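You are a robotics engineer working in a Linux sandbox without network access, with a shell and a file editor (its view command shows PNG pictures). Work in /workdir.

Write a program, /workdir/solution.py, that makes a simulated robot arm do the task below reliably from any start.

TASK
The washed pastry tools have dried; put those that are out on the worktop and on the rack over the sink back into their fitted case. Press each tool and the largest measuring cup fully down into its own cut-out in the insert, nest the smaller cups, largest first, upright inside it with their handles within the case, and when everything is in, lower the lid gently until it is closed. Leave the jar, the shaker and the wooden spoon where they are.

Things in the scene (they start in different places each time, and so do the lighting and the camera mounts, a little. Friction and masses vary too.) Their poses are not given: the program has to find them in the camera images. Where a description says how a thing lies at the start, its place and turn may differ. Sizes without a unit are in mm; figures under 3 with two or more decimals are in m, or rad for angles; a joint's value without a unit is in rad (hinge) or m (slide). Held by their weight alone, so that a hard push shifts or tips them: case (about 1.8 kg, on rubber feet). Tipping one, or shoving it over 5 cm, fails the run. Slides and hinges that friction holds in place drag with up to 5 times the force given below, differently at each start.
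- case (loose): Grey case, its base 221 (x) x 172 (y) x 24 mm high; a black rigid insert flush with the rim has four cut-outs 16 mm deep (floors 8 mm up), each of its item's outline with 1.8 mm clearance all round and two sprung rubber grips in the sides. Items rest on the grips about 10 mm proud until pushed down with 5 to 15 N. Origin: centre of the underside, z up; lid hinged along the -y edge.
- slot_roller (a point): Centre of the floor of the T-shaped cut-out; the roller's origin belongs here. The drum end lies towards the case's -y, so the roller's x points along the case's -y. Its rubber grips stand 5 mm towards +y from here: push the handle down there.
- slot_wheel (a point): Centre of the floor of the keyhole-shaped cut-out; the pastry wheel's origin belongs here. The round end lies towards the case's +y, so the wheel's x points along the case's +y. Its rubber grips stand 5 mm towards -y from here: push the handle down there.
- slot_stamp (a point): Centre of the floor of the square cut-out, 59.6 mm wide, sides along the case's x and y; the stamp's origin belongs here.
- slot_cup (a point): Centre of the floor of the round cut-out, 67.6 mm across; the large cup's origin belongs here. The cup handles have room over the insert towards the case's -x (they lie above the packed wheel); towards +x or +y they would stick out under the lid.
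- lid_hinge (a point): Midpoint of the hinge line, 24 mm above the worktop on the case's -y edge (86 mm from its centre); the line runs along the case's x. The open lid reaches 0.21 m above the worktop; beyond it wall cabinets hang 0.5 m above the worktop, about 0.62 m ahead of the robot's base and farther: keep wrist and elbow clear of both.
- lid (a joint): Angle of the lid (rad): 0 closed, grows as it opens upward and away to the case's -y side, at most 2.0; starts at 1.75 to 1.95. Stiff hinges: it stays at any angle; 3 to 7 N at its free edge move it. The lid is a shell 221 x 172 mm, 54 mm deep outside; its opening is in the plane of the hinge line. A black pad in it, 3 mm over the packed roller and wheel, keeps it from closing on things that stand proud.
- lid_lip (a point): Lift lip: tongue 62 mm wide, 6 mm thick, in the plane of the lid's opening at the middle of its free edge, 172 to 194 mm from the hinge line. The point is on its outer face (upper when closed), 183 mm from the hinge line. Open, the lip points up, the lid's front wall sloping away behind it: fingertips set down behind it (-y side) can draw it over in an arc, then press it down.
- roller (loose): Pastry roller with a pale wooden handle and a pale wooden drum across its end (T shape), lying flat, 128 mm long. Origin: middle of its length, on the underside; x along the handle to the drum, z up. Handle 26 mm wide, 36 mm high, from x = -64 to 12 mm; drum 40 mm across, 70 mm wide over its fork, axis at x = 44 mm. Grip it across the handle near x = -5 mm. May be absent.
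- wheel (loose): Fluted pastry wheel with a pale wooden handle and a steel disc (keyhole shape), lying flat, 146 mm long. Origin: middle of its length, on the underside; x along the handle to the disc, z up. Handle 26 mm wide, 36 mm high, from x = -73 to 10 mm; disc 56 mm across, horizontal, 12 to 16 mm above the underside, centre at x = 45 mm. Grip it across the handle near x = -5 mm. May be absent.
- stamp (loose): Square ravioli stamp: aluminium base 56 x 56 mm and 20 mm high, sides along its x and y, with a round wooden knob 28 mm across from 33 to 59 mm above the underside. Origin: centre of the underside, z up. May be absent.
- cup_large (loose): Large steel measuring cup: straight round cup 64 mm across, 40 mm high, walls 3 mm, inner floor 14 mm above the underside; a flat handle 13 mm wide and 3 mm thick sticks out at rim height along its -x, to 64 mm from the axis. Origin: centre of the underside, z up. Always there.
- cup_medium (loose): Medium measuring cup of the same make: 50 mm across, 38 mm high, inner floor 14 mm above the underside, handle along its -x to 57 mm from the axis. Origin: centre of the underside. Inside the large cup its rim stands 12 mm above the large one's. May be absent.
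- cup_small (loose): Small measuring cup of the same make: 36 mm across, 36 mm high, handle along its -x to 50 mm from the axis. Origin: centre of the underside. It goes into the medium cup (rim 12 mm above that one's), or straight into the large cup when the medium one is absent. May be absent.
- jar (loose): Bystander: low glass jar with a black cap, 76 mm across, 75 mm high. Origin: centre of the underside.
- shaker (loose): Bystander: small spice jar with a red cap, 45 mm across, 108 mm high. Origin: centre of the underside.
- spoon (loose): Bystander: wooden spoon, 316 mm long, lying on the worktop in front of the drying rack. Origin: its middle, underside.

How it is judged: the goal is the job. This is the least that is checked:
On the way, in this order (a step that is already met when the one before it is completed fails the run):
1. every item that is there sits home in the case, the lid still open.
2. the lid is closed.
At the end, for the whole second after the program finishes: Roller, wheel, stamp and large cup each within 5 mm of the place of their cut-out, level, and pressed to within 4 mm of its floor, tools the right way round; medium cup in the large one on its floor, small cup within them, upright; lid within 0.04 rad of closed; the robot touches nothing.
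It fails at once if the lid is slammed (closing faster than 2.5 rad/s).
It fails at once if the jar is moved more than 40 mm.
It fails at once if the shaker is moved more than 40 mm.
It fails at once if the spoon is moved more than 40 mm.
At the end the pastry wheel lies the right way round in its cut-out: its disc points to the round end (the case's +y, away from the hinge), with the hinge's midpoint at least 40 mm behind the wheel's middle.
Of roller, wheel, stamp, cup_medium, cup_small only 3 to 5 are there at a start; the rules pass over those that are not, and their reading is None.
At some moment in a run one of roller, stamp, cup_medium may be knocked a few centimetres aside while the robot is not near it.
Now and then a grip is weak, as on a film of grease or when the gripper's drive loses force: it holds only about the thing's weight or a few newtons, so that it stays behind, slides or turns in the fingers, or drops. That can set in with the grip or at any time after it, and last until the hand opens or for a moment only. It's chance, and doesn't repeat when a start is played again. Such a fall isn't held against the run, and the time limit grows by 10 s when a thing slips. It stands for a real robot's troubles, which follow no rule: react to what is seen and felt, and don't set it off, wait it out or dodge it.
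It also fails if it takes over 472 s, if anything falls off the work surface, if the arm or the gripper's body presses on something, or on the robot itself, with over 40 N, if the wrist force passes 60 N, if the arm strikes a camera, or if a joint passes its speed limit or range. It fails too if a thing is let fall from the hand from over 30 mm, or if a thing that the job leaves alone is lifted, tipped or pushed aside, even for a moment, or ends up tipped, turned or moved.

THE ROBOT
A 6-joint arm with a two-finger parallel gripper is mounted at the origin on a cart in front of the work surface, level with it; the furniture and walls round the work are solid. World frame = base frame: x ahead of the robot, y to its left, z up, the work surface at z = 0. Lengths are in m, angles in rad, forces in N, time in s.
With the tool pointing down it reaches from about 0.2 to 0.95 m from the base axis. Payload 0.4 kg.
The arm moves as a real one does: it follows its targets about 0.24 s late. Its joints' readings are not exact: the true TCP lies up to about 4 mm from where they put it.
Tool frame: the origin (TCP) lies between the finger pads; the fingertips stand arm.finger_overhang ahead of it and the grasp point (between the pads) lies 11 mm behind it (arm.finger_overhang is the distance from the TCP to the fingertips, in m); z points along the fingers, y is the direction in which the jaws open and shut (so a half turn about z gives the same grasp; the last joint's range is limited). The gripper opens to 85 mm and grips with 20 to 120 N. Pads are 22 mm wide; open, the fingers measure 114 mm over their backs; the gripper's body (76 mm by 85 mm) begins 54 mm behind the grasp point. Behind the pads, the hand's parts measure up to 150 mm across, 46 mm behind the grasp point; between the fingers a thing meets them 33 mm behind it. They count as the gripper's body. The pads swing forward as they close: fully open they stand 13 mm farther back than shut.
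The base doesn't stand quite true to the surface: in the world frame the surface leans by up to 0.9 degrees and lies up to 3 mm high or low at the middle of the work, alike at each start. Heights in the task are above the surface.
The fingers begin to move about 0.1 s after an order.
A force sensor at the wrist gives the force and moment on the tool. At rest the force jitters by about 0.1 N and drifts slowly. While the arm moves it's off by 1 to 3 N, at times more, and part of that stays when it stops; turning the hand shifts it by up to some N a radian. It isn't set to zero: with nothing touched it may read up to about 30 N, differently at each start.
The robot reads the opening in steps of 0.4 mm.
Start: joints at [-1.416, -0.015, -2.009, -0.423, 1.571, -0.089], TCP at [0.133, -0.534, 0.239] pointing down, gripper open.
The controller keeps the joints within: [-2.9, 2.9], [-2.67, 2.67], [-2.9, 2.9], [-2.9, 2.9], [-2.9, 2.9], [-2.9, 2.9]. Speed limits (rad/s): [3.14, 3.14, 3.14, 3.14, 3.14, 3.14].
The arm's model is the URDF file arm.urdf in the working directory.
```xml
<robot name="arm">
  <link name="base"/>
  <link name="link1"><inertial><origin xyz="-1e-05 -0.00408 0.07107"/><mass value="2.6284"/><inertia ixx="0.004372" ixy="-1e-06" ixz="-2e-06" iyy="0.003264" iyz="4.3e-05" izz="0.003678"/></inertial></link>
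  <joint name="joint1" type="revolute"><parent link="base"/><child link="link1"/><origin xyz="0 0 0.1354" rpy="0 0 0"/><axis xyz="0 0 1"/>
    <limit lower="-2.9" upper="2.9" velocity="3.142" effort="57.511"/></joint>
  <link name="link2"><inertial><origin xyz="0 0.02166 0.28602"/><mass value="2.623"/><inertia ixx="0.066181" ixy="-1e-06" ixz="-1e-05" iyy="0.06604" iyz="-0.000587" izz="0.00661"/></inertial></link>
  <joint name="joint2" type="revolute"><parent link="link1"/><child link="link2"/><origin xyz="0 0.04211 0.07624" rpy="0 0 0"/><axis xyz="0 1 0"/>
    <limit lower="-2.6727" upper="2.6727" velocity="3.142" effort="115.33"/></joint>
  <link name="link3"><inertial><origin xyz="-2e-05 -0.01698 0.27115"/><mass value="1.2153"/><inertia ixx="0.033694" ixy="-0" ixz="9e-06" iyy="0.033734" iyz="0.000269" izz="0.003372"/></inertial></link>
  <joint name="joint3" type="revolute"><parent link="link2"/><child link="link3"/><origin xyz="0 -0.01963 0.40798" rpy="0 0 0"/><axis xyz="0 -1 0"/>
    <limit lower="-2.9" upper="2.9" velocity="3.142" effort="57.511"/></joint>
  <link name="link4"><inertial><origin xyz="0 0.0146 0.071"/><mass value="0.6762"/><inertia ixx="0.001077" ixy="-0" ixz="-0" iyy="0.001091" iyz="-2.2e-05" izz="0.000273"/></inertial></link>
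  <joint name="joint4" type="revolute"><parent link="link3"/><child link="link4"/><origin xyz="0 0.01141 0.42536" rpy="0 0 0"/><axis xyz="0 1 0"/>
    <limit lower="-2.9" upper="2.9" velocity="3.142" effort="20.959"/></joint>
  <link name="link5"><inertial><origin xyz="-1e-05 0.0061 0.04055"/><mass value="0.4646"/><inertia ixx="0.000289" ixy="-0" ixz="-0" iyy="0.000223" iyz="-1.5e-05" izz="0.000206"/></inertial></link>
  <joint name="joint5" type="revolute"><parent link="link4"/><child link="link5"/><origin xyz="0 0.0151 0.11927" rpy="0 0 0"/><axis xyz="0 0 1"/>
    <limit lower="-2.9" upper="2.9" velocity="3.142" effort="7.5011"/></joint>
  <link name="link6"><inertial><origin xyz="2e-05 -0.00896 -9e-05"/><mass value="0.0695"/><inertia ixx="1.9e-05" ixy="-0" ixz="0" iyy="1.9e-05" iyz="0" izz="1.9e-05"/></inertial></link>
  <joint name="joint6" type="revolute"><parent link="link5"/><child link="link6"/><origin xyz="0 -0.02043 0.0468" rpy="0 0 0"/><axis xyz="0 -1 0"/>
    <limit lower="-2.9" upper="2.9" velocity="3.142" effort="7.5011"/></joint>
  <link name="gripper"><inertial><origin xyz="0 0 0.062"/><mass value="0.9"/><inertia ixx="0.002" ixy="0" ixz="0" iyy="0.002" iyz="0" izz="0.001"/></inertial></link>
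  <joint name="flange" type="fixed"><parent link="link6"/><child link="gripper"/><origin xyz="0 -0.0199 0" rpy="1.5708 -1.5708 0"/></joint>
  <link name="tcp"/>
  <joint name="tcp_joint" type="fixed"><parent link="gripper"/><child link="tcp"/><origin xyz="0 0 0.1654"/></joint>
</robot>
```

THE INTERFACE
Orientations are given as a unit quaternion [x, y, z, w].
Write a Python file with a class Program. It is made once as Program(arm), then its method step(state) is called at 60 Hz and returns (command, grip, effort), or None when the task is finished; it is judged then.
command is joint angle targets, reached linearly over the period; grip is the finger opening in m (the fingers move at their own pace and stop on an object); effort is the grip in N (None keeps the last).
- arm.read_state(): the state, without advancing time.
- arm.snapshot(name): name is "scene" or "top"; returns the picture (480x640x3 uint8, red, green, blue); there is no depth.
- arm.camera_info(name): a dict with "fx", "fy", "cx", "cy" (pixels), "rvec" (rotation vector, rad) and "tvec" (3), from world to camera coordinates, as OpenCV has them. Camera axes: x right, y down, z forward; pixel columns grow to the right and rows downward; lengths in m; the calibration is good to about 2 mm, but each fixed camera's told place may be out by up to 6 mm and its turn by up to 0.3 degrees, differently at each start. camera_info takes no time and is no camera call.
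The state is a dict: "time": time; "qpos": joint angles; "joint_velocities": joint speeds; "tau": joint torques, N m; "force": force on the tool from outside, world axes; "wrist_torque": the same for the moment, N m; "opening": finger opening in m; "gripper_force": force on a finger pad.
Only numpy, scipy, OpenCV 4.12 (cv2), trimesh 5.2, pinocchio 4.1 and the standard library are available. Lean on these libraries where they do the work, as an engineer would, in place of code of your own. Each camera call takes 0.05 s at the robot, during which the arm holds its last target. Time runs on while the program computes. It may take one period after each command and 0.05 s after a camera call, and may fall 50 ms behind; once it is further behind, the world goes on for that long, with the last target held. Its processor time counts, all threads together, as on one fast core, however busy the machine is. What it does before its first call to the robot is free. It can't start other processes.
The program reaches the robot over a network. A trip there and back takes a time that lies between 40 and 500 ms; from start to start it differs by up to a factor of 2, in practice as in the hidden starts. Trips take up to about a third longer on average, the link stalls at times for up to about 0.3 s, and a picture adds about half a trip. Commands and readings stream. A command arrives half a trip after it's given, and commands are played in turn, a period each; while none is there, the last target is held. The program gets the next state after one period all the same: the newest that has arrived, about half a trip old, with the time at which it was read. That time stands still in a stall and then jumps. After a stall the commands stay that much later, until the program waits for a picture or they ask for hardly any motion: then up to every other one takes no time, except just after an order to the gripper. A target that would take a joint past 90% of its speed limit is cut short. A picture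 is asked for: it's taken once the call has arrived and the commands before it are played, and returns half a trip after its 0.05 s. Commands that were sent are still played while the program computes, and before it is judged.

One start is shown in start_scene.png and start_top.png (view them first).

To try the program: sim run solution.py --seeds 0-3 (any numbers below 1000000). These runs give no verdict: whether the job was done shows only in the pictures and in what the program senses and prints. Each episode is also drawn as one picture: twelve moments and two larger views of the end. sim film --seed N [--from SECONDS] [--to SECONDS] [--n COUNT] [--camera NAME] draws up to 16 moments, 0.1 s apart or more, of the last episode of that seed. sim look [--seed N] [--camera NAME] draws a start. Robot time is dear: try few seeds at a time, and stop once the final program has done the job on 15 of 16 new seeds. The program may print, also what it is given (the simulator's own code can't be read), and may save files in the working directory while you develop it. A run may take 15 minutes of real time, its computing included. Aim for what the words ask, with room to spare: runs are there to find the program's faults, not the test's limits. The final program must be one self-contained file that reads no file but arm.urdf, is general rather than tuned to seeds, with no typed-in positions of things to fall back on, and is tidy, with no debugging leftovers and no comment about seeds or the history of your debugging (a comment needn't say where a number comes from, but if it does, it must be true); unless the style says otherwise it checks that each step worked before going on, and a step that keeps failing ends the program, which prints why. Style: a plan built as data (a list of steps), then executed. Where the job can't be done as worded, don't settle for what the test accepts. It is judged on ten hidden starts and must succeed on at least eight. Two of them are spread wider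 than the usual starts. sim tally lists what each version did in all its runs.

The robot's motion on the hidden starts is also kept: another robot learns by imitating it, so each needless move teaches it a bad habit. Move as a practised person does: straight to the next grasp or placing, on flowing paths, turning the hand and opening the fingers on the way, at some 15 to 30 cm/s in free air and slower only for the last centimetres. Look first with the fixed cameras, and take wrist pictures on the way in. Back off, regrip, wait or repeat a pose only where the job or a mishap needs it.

View /workdir/start_scene.png

View /workdir/start_top.png

```bash
cd /workdir; ls -la; sim --help; sim run --help; sim look --help; sim film --help; nproc; python3 -c "import cv2,scipy,pinocchio,trimesh;print('ok')"; pip list 2>/dev/null
```

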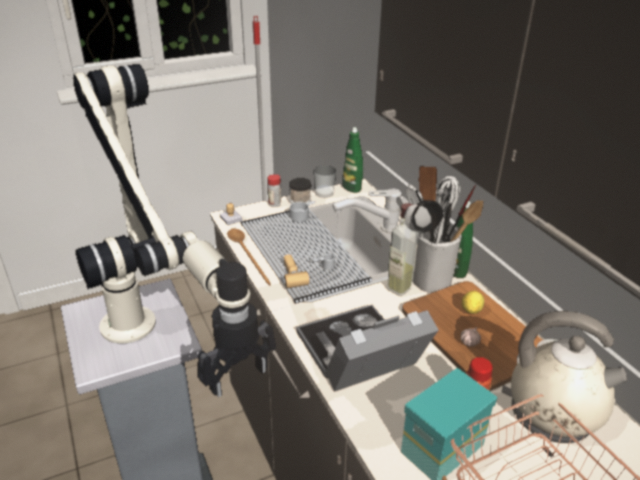

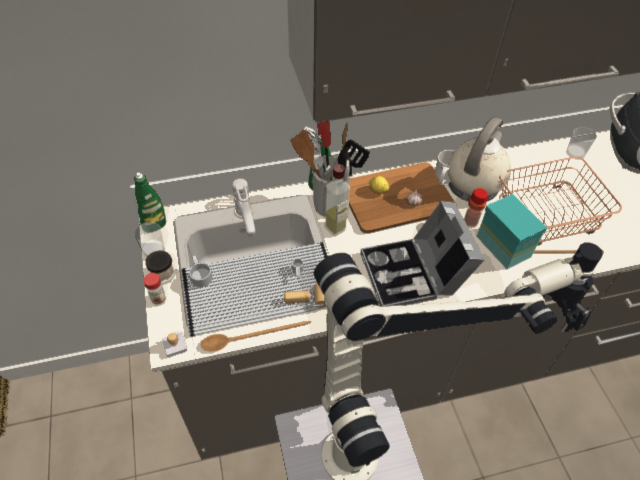

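```text
total 776
drwxr-xr-x  3 agent agent   4096 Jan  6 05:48 .
drwxr-xr-x 23 root  root    4096 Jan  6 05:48 ..
-rw-r--r--  1 agent agent   3029 Jan  1  1970 arm.urdf
drwxr-xr-x  2 agent agent   4096 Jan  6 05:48 pics
-rw-r--r--  1 agent agent 402713 Jan  1  1970 start_scene.png
-rw-r--r--  1 agent agent 369715 Jan  1  1970 start_top.png
usage: sim [-h] {run,look,film,tally} ...

positional arguments:
  {run,look,film,tally}

options:
  -h, --help            show this help message and exit
usage: sim run [-h] [--seeds SEEDS] [--film] program

positional arguments:
  program

options:
  -h, --help     show this help message and exit
  --seeds SEEDS
  --film
usage: sim look [-h] [--seed SEED] [--camera CAMERA]

options:
  -h, --help       show this help message and exit
  --seed SEED
  --camera CAMERA
usage: sim film [-h] [--seed SEED] [--from START] [--to STOP] [--n N]
                [--camera CAMERA]

options:
  -h, --help       show this help message and exit
  --seed SEED
  --from START
  --to STOP
  --n N
  --camera CAMERA
4
ok
```

```bash
cd /workdir; ls pics; for s in 0 1 2; do sim look --seed $s; done; sim look --seed 3 --camera top; sim look --seed 3 --camera foo; ls pics; sim tally; python3 -c "import matplotlib"; python3 -c "import mujoco"; python3 --version
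```

```text
picture: /workdir/pics/look_1.png
picture: /workdir/pics/look_2.png
picture: /workdir/pics/look_3.png
picture: /workdir/pics/look_4.png
look_1.png
look_2.png
look_3.png
look_4.png
no runs yet
Python 3.13.15
refused: cameras: scene, top
Traceback (most recent call last):
  File "<string>", line 1, in <module>
    import matplotlib
ModuleNotFoundError: No module named 'matplotlib'
```

View /workdir/pics/look_1.png

View /workdir/pics/look_4.png

```bash
cd /workdir; python3 -c "
import cv2
for i in range(1,5): print(cv2.imread(f'pics/look_{i}.png').shape)"; python3 -c "import mujoco; print(mujoco.__version__)"; cat arm.urdf | head -3
```

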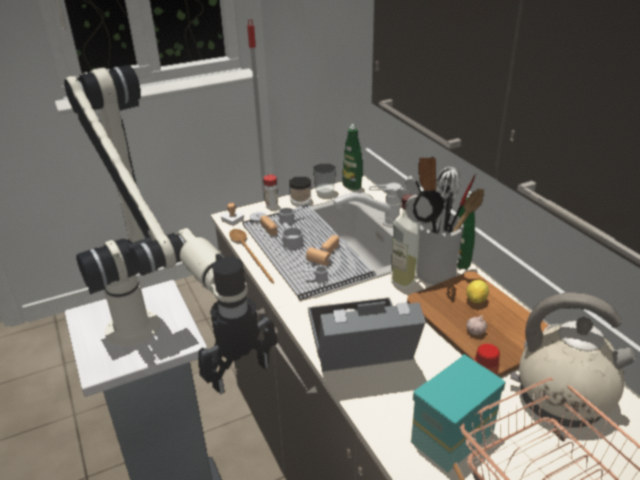

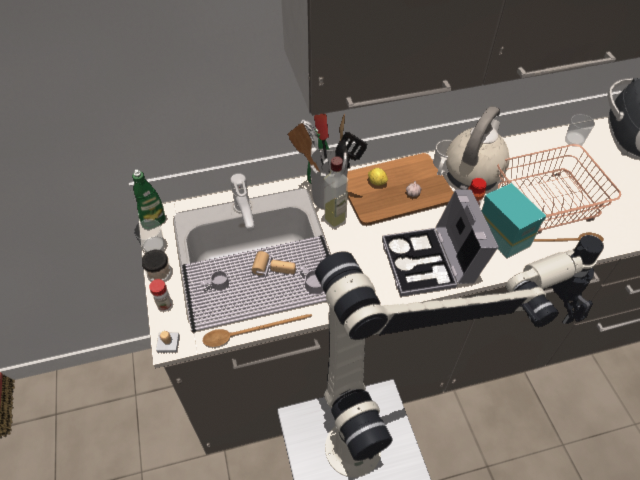

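```text
(480, 640, 3)
(480, 640, 3)
(480, 640, 3)
(480, 640, 3)
3.10.0
<robot name="arm">
  <link name="base"/>
  <link name="link1"><inertial><origin xyz="-1e-05 -0.00408 0.07107"/><mass value="2.6284"/><inertia ixx="0.004372" ixy="-1e-06" ixz="-2e-06" iyy="0.003264" iyz="4.3e-05" izz="0.003678"/></inertial></link>
```

```bash
cd /workdir; mkdir -p data dev; cat > dev/probe0.py <<'E'
import numpy as np, pickle, time, os
class Program:
    def __init__(s, arm):
        s.arm=arm; s.n=0
    def step(s, st):
        a=s.arm
        d={'st':st,'cam':{n:a.camera_info(n) for n in('top','scene')}}
        print(st, a.finger_overhang, d['cam'], [x for x in dir(a) if not x.startswith('_')])
        d['im']={}
        for n in ('top','scene'):
            d['im'][n]=[]
            for k in range(2):
                d['im'][n].append(a.snapshot(n)); print(a.read_state()['time'])
        pickle.dump(d,open('data/p0_%d.pkl'%int(time.time()*10),'wb'))
        return None
E
time sim run dev/probe0.py --seeds 0; ls data pics
```

```text
seed 0: ran (3.3 s)
  peaks (forces smoothed over 0.04 s; joint_speed as a share of its limit): {'wrist_N': 0.01, 'joint_speed': 0.0}
  printed:
    {'time': 0.0, 'qpos': array([-1.41791726, -0.01505466, -2.01218541, -0.41894028,  1.56890388,
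           -0.08923623]), 'joint_velocities': array([ 9.95569465e-04, -1.24633049e-03, -2.28876424e-03, -1.32761382e-03,
           -1.54605616e-03,  7.30563848e-05]), 'tau': array([ 7.43685061e-02, -1.68225103e+01,  1.35912871e+01, -2.83093567e+00,
           -7.95820689e-04,  7.09236825e-03]), 'force': array([  7.15043891,  13.8675231 , -23.23603468]), 'wrist_torque': array([ 0.47387313, -0.02404257,  0.13301265]), 'gripper_force': 0.0, 'opening': 0.085386} 0.008 {'top': {'fx': 572.2057028431243, 'fy': 572.2057028431243, 'cx': 313.4862968481075, 'cy': 247.35551883275463, 'rvec': array([ 1.62347555, -2.08761241,  0.72394863]), 'tvec': array([0.10106618, 0.5060781 , 1.40324486])}, 'scene': {'fx': 613.377393730482, 'fy': 613.377393730482, 'cx': 320.662658778023, 'cy': 243.16577763983665, 'rvec': array([ 2.09567343, -0.5126219 ,  0.23353495]), 'tvec': array([-0.48469487,  0.22789717,  1.58820002])}} ['Unreachable', 'camera_info', 'finger_overhang', 'read_state', 'snapshot']
    0.35
    0.85
    1.35
    1.85
1 run
data:
p0_17992155266.pkl

pics:
look_1.png
look_2.png
look_3.png
look_4.png

real	0m9.988s
user	0m0.033s
sys	0m0.009s
```

```bash
cd /workdir; cat > dev/u.py <<'E'
import numpy as np, cv2, pickle, glob
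def save(n,im): cv2.imwrite('/workdir/pics/'+n+'.png', np.clip(im,0,255).astype(np.uint8)[...,::-1] if im.ndim==3 else np.clip(im,0,255).astype(np.uint8))
def crop(im,x0,y0,x1,y1,k,i=cv2.INTER_CUBIC): return cv2.resize(im[y0:y1,x0:x1],None,fx=k,fy=k,interpolation=i)
E
cat > /tmp/a.py <<'E'
import sys; sys.path.insert(0,'dev')
from u import *
d=pickle.load(open(glob.glob('data/p0*')[0],'rb'))
for n,c in d['cam'].items():
    R=cv2.Rodrigues(c['rvec'])[0]; print(n,-R.T@c['tvec'],R[2])
    a,b=d['im'][n]; e=a.astype(float)-b; print(e.std(),e.mean(), np.abs(e).max())
save('a',crop(d['im']['top'][0],120,180,500,370,4))
save('b',crop(d['im']['scene'][0],200,160,450,390,5))
E
python3 /tmp/a.py
```

View /workdir/pics/a.png

View /workdir/pics/b.png

```text
top [-0.42589465  0.21909848  1.41634571] [ 0.59664166 -0.15579373 -0.78724015]
0.8134113941358493 -0.0005989583333333333 78.0
scene [-0.07328067 -1.31071193  1.04206992] [ 0.35760922  0.75768372 -0.54592218]
1.205996283495042 -0.003132595486111111 11.0
```

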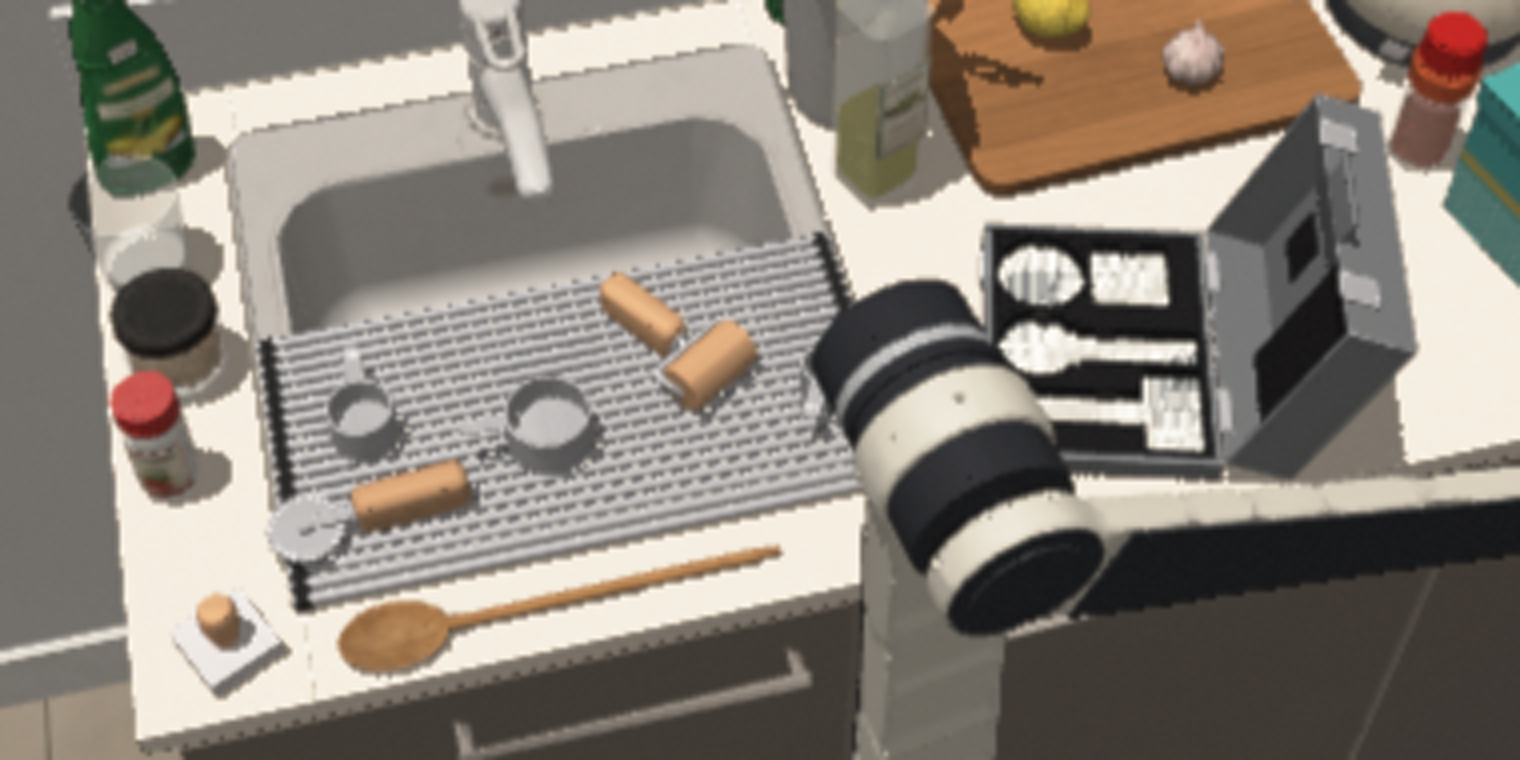

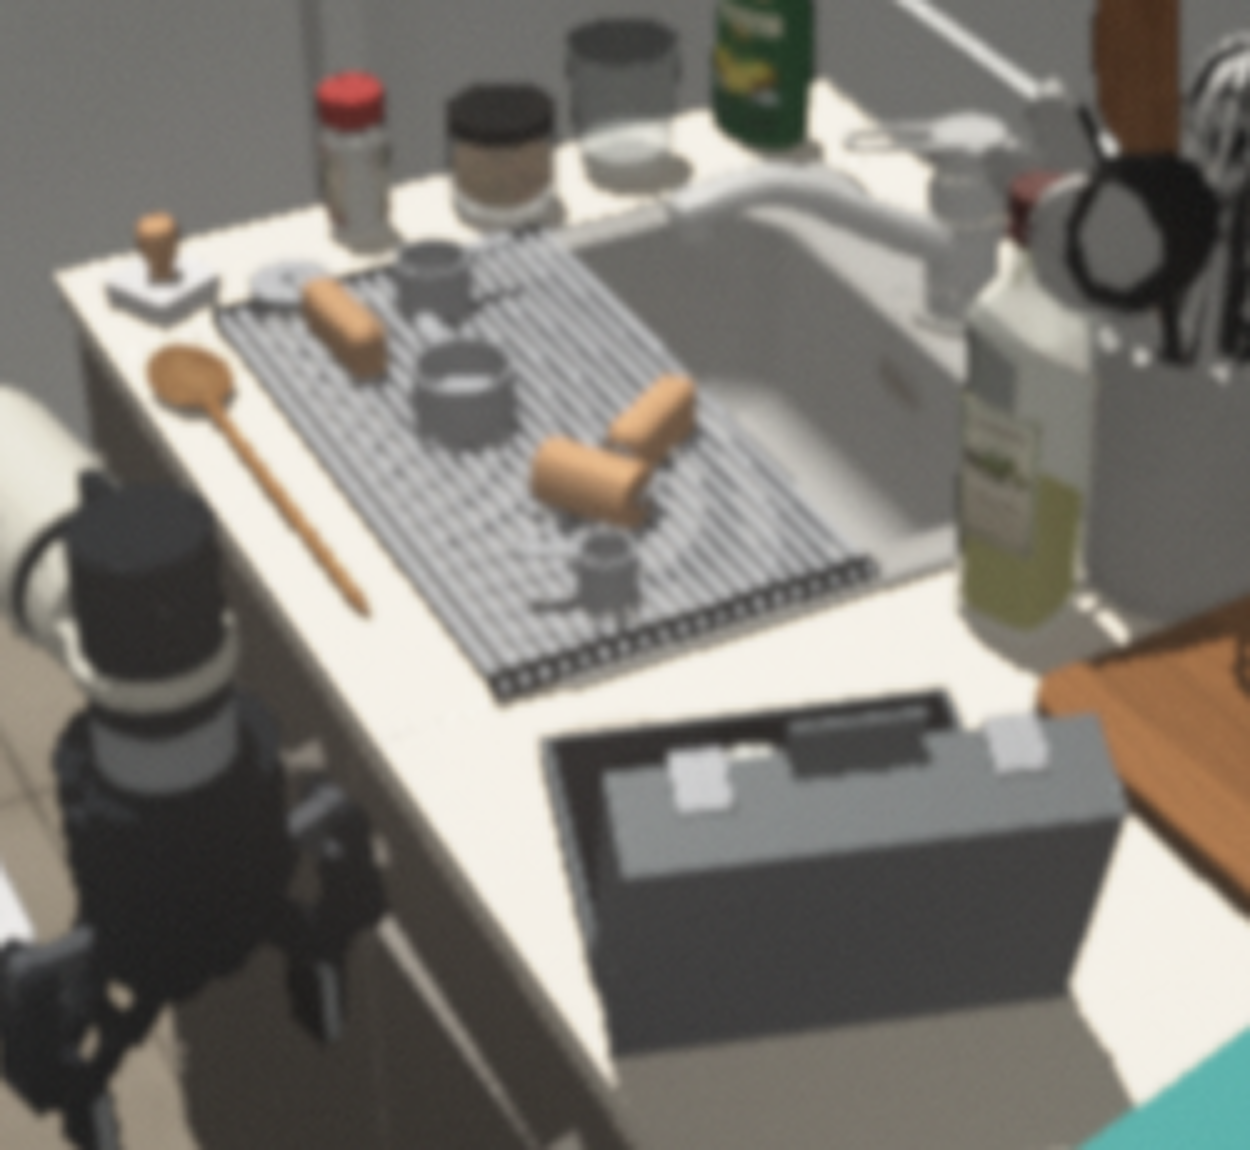

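```bash
cd /workdir; cat >> dev/u.py <<'E'
def proj(c,P):
    R=cv2.Rodrigues(c['rvec'])[0]; X=np.asarray(P)@R.T+c['tvec']
    return np.stack([c['fx']*X[...,0]/X[...,2]+c['cx'],c['fy']*X[...,1]/X[...,2]+c['cy']],-1)
def rect(im,c,z=0,xr=(0.2,0.9),yr=(-0.7,0.6),res=0.001,grid=True):
    X,Y=np.meshgrid(np.arange(xr[1],xr[0],-res),np.arange(yr[1],yr[0],-res),indexing='ij')
    uv=proj(c,np.stack([X,Y,X*0+z],-1)).astype(np.float32)
    o=cv2.remap(im,uv[...,0],uv[...,1],cv2.INTER_CUBIC)
    if grid:
        for x in np.arange(0.2,0.95,0.1):
            for y in np.arange(-0.7,0.65,0.1):
                p=(int((yr[1]-y)/res),int((xr[1]-x)/res)); cv2.circle(o,p,2,(255,0,0),-1); cv2.putText(o,'%.1f,%.1f'%(x,y),p,0,0.35,(0,0,255))
    return o
def tri(cams,uvs):
    A=0;b=0
    for c,uv in zip(cams,uvs):
        R=cv2.Rodrigues(c['rvec'])[0];o=-R.T@c['tvec'];d=R.T@np.array([(uv[0]-c['cx'])/c['fx'],(uv[1]-c['cy'])/c['fy'],1]);d/=np.linalg.norm(d)
        M=np.eye(3)-np.outer(d,d);A=A+M;b=b+M@o
    return np.linalg.solve(A,b)
E
cat > /tmp/a.py <<'E'
import sys; sys.path.insert(0,'dev')
from u import *
d=pickle.load(open(glob.glob('data/p0*')[0],'rb'))
save('a',rect(d['im']['top'][0],d['cam']['top']))
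C=[d['cam']['top'],d['cam']['scene']]
for n,a,b in [('tap',(535,185),(680,205)),('shaker',(145,395),(350,85)),('rack corner',(302,605),(220,315)),('rack c2',(820,237),(870,565)),('knob',(215,605),(157,222))]:
    print(n,tri(C,[(120+a[0]/4-.4,180+a[1]/4-.4),(200+b[0]/5-.4,160+b[1]/5-.4)]))
E
python3 /tmp/a.py; python3 - <<'E'
import os
for g in ('osmesa','egl'):
    print(g,os.system(f'MUJOCO_GL={g} python3 -c "import mujoco;m=mujoco.MjModel.from_xml_string(\'<mujoco/>\');r=mujoco.Renderer(m)" 2>&1 | tail -1'))
E
```

View /workdir/pics/a.png

```text
tap [0.65547357 0.11748767 0.14726039]
shaker [0.55998892 0.41100374 0.12065555]
rack corner [0.42896962 0.33489983 0.02170465]
rack c2 [ 0.65964406 -0.10006146  0.01764444]
knob [0.4113537  0.38705692 0.07115011]
AttributeError: 'NoneType' object has no attribute 'glGetError'
AttributeError: 'NoneType' object has no attribute 'eglQueryString'
osmesa 0
egl 0
```

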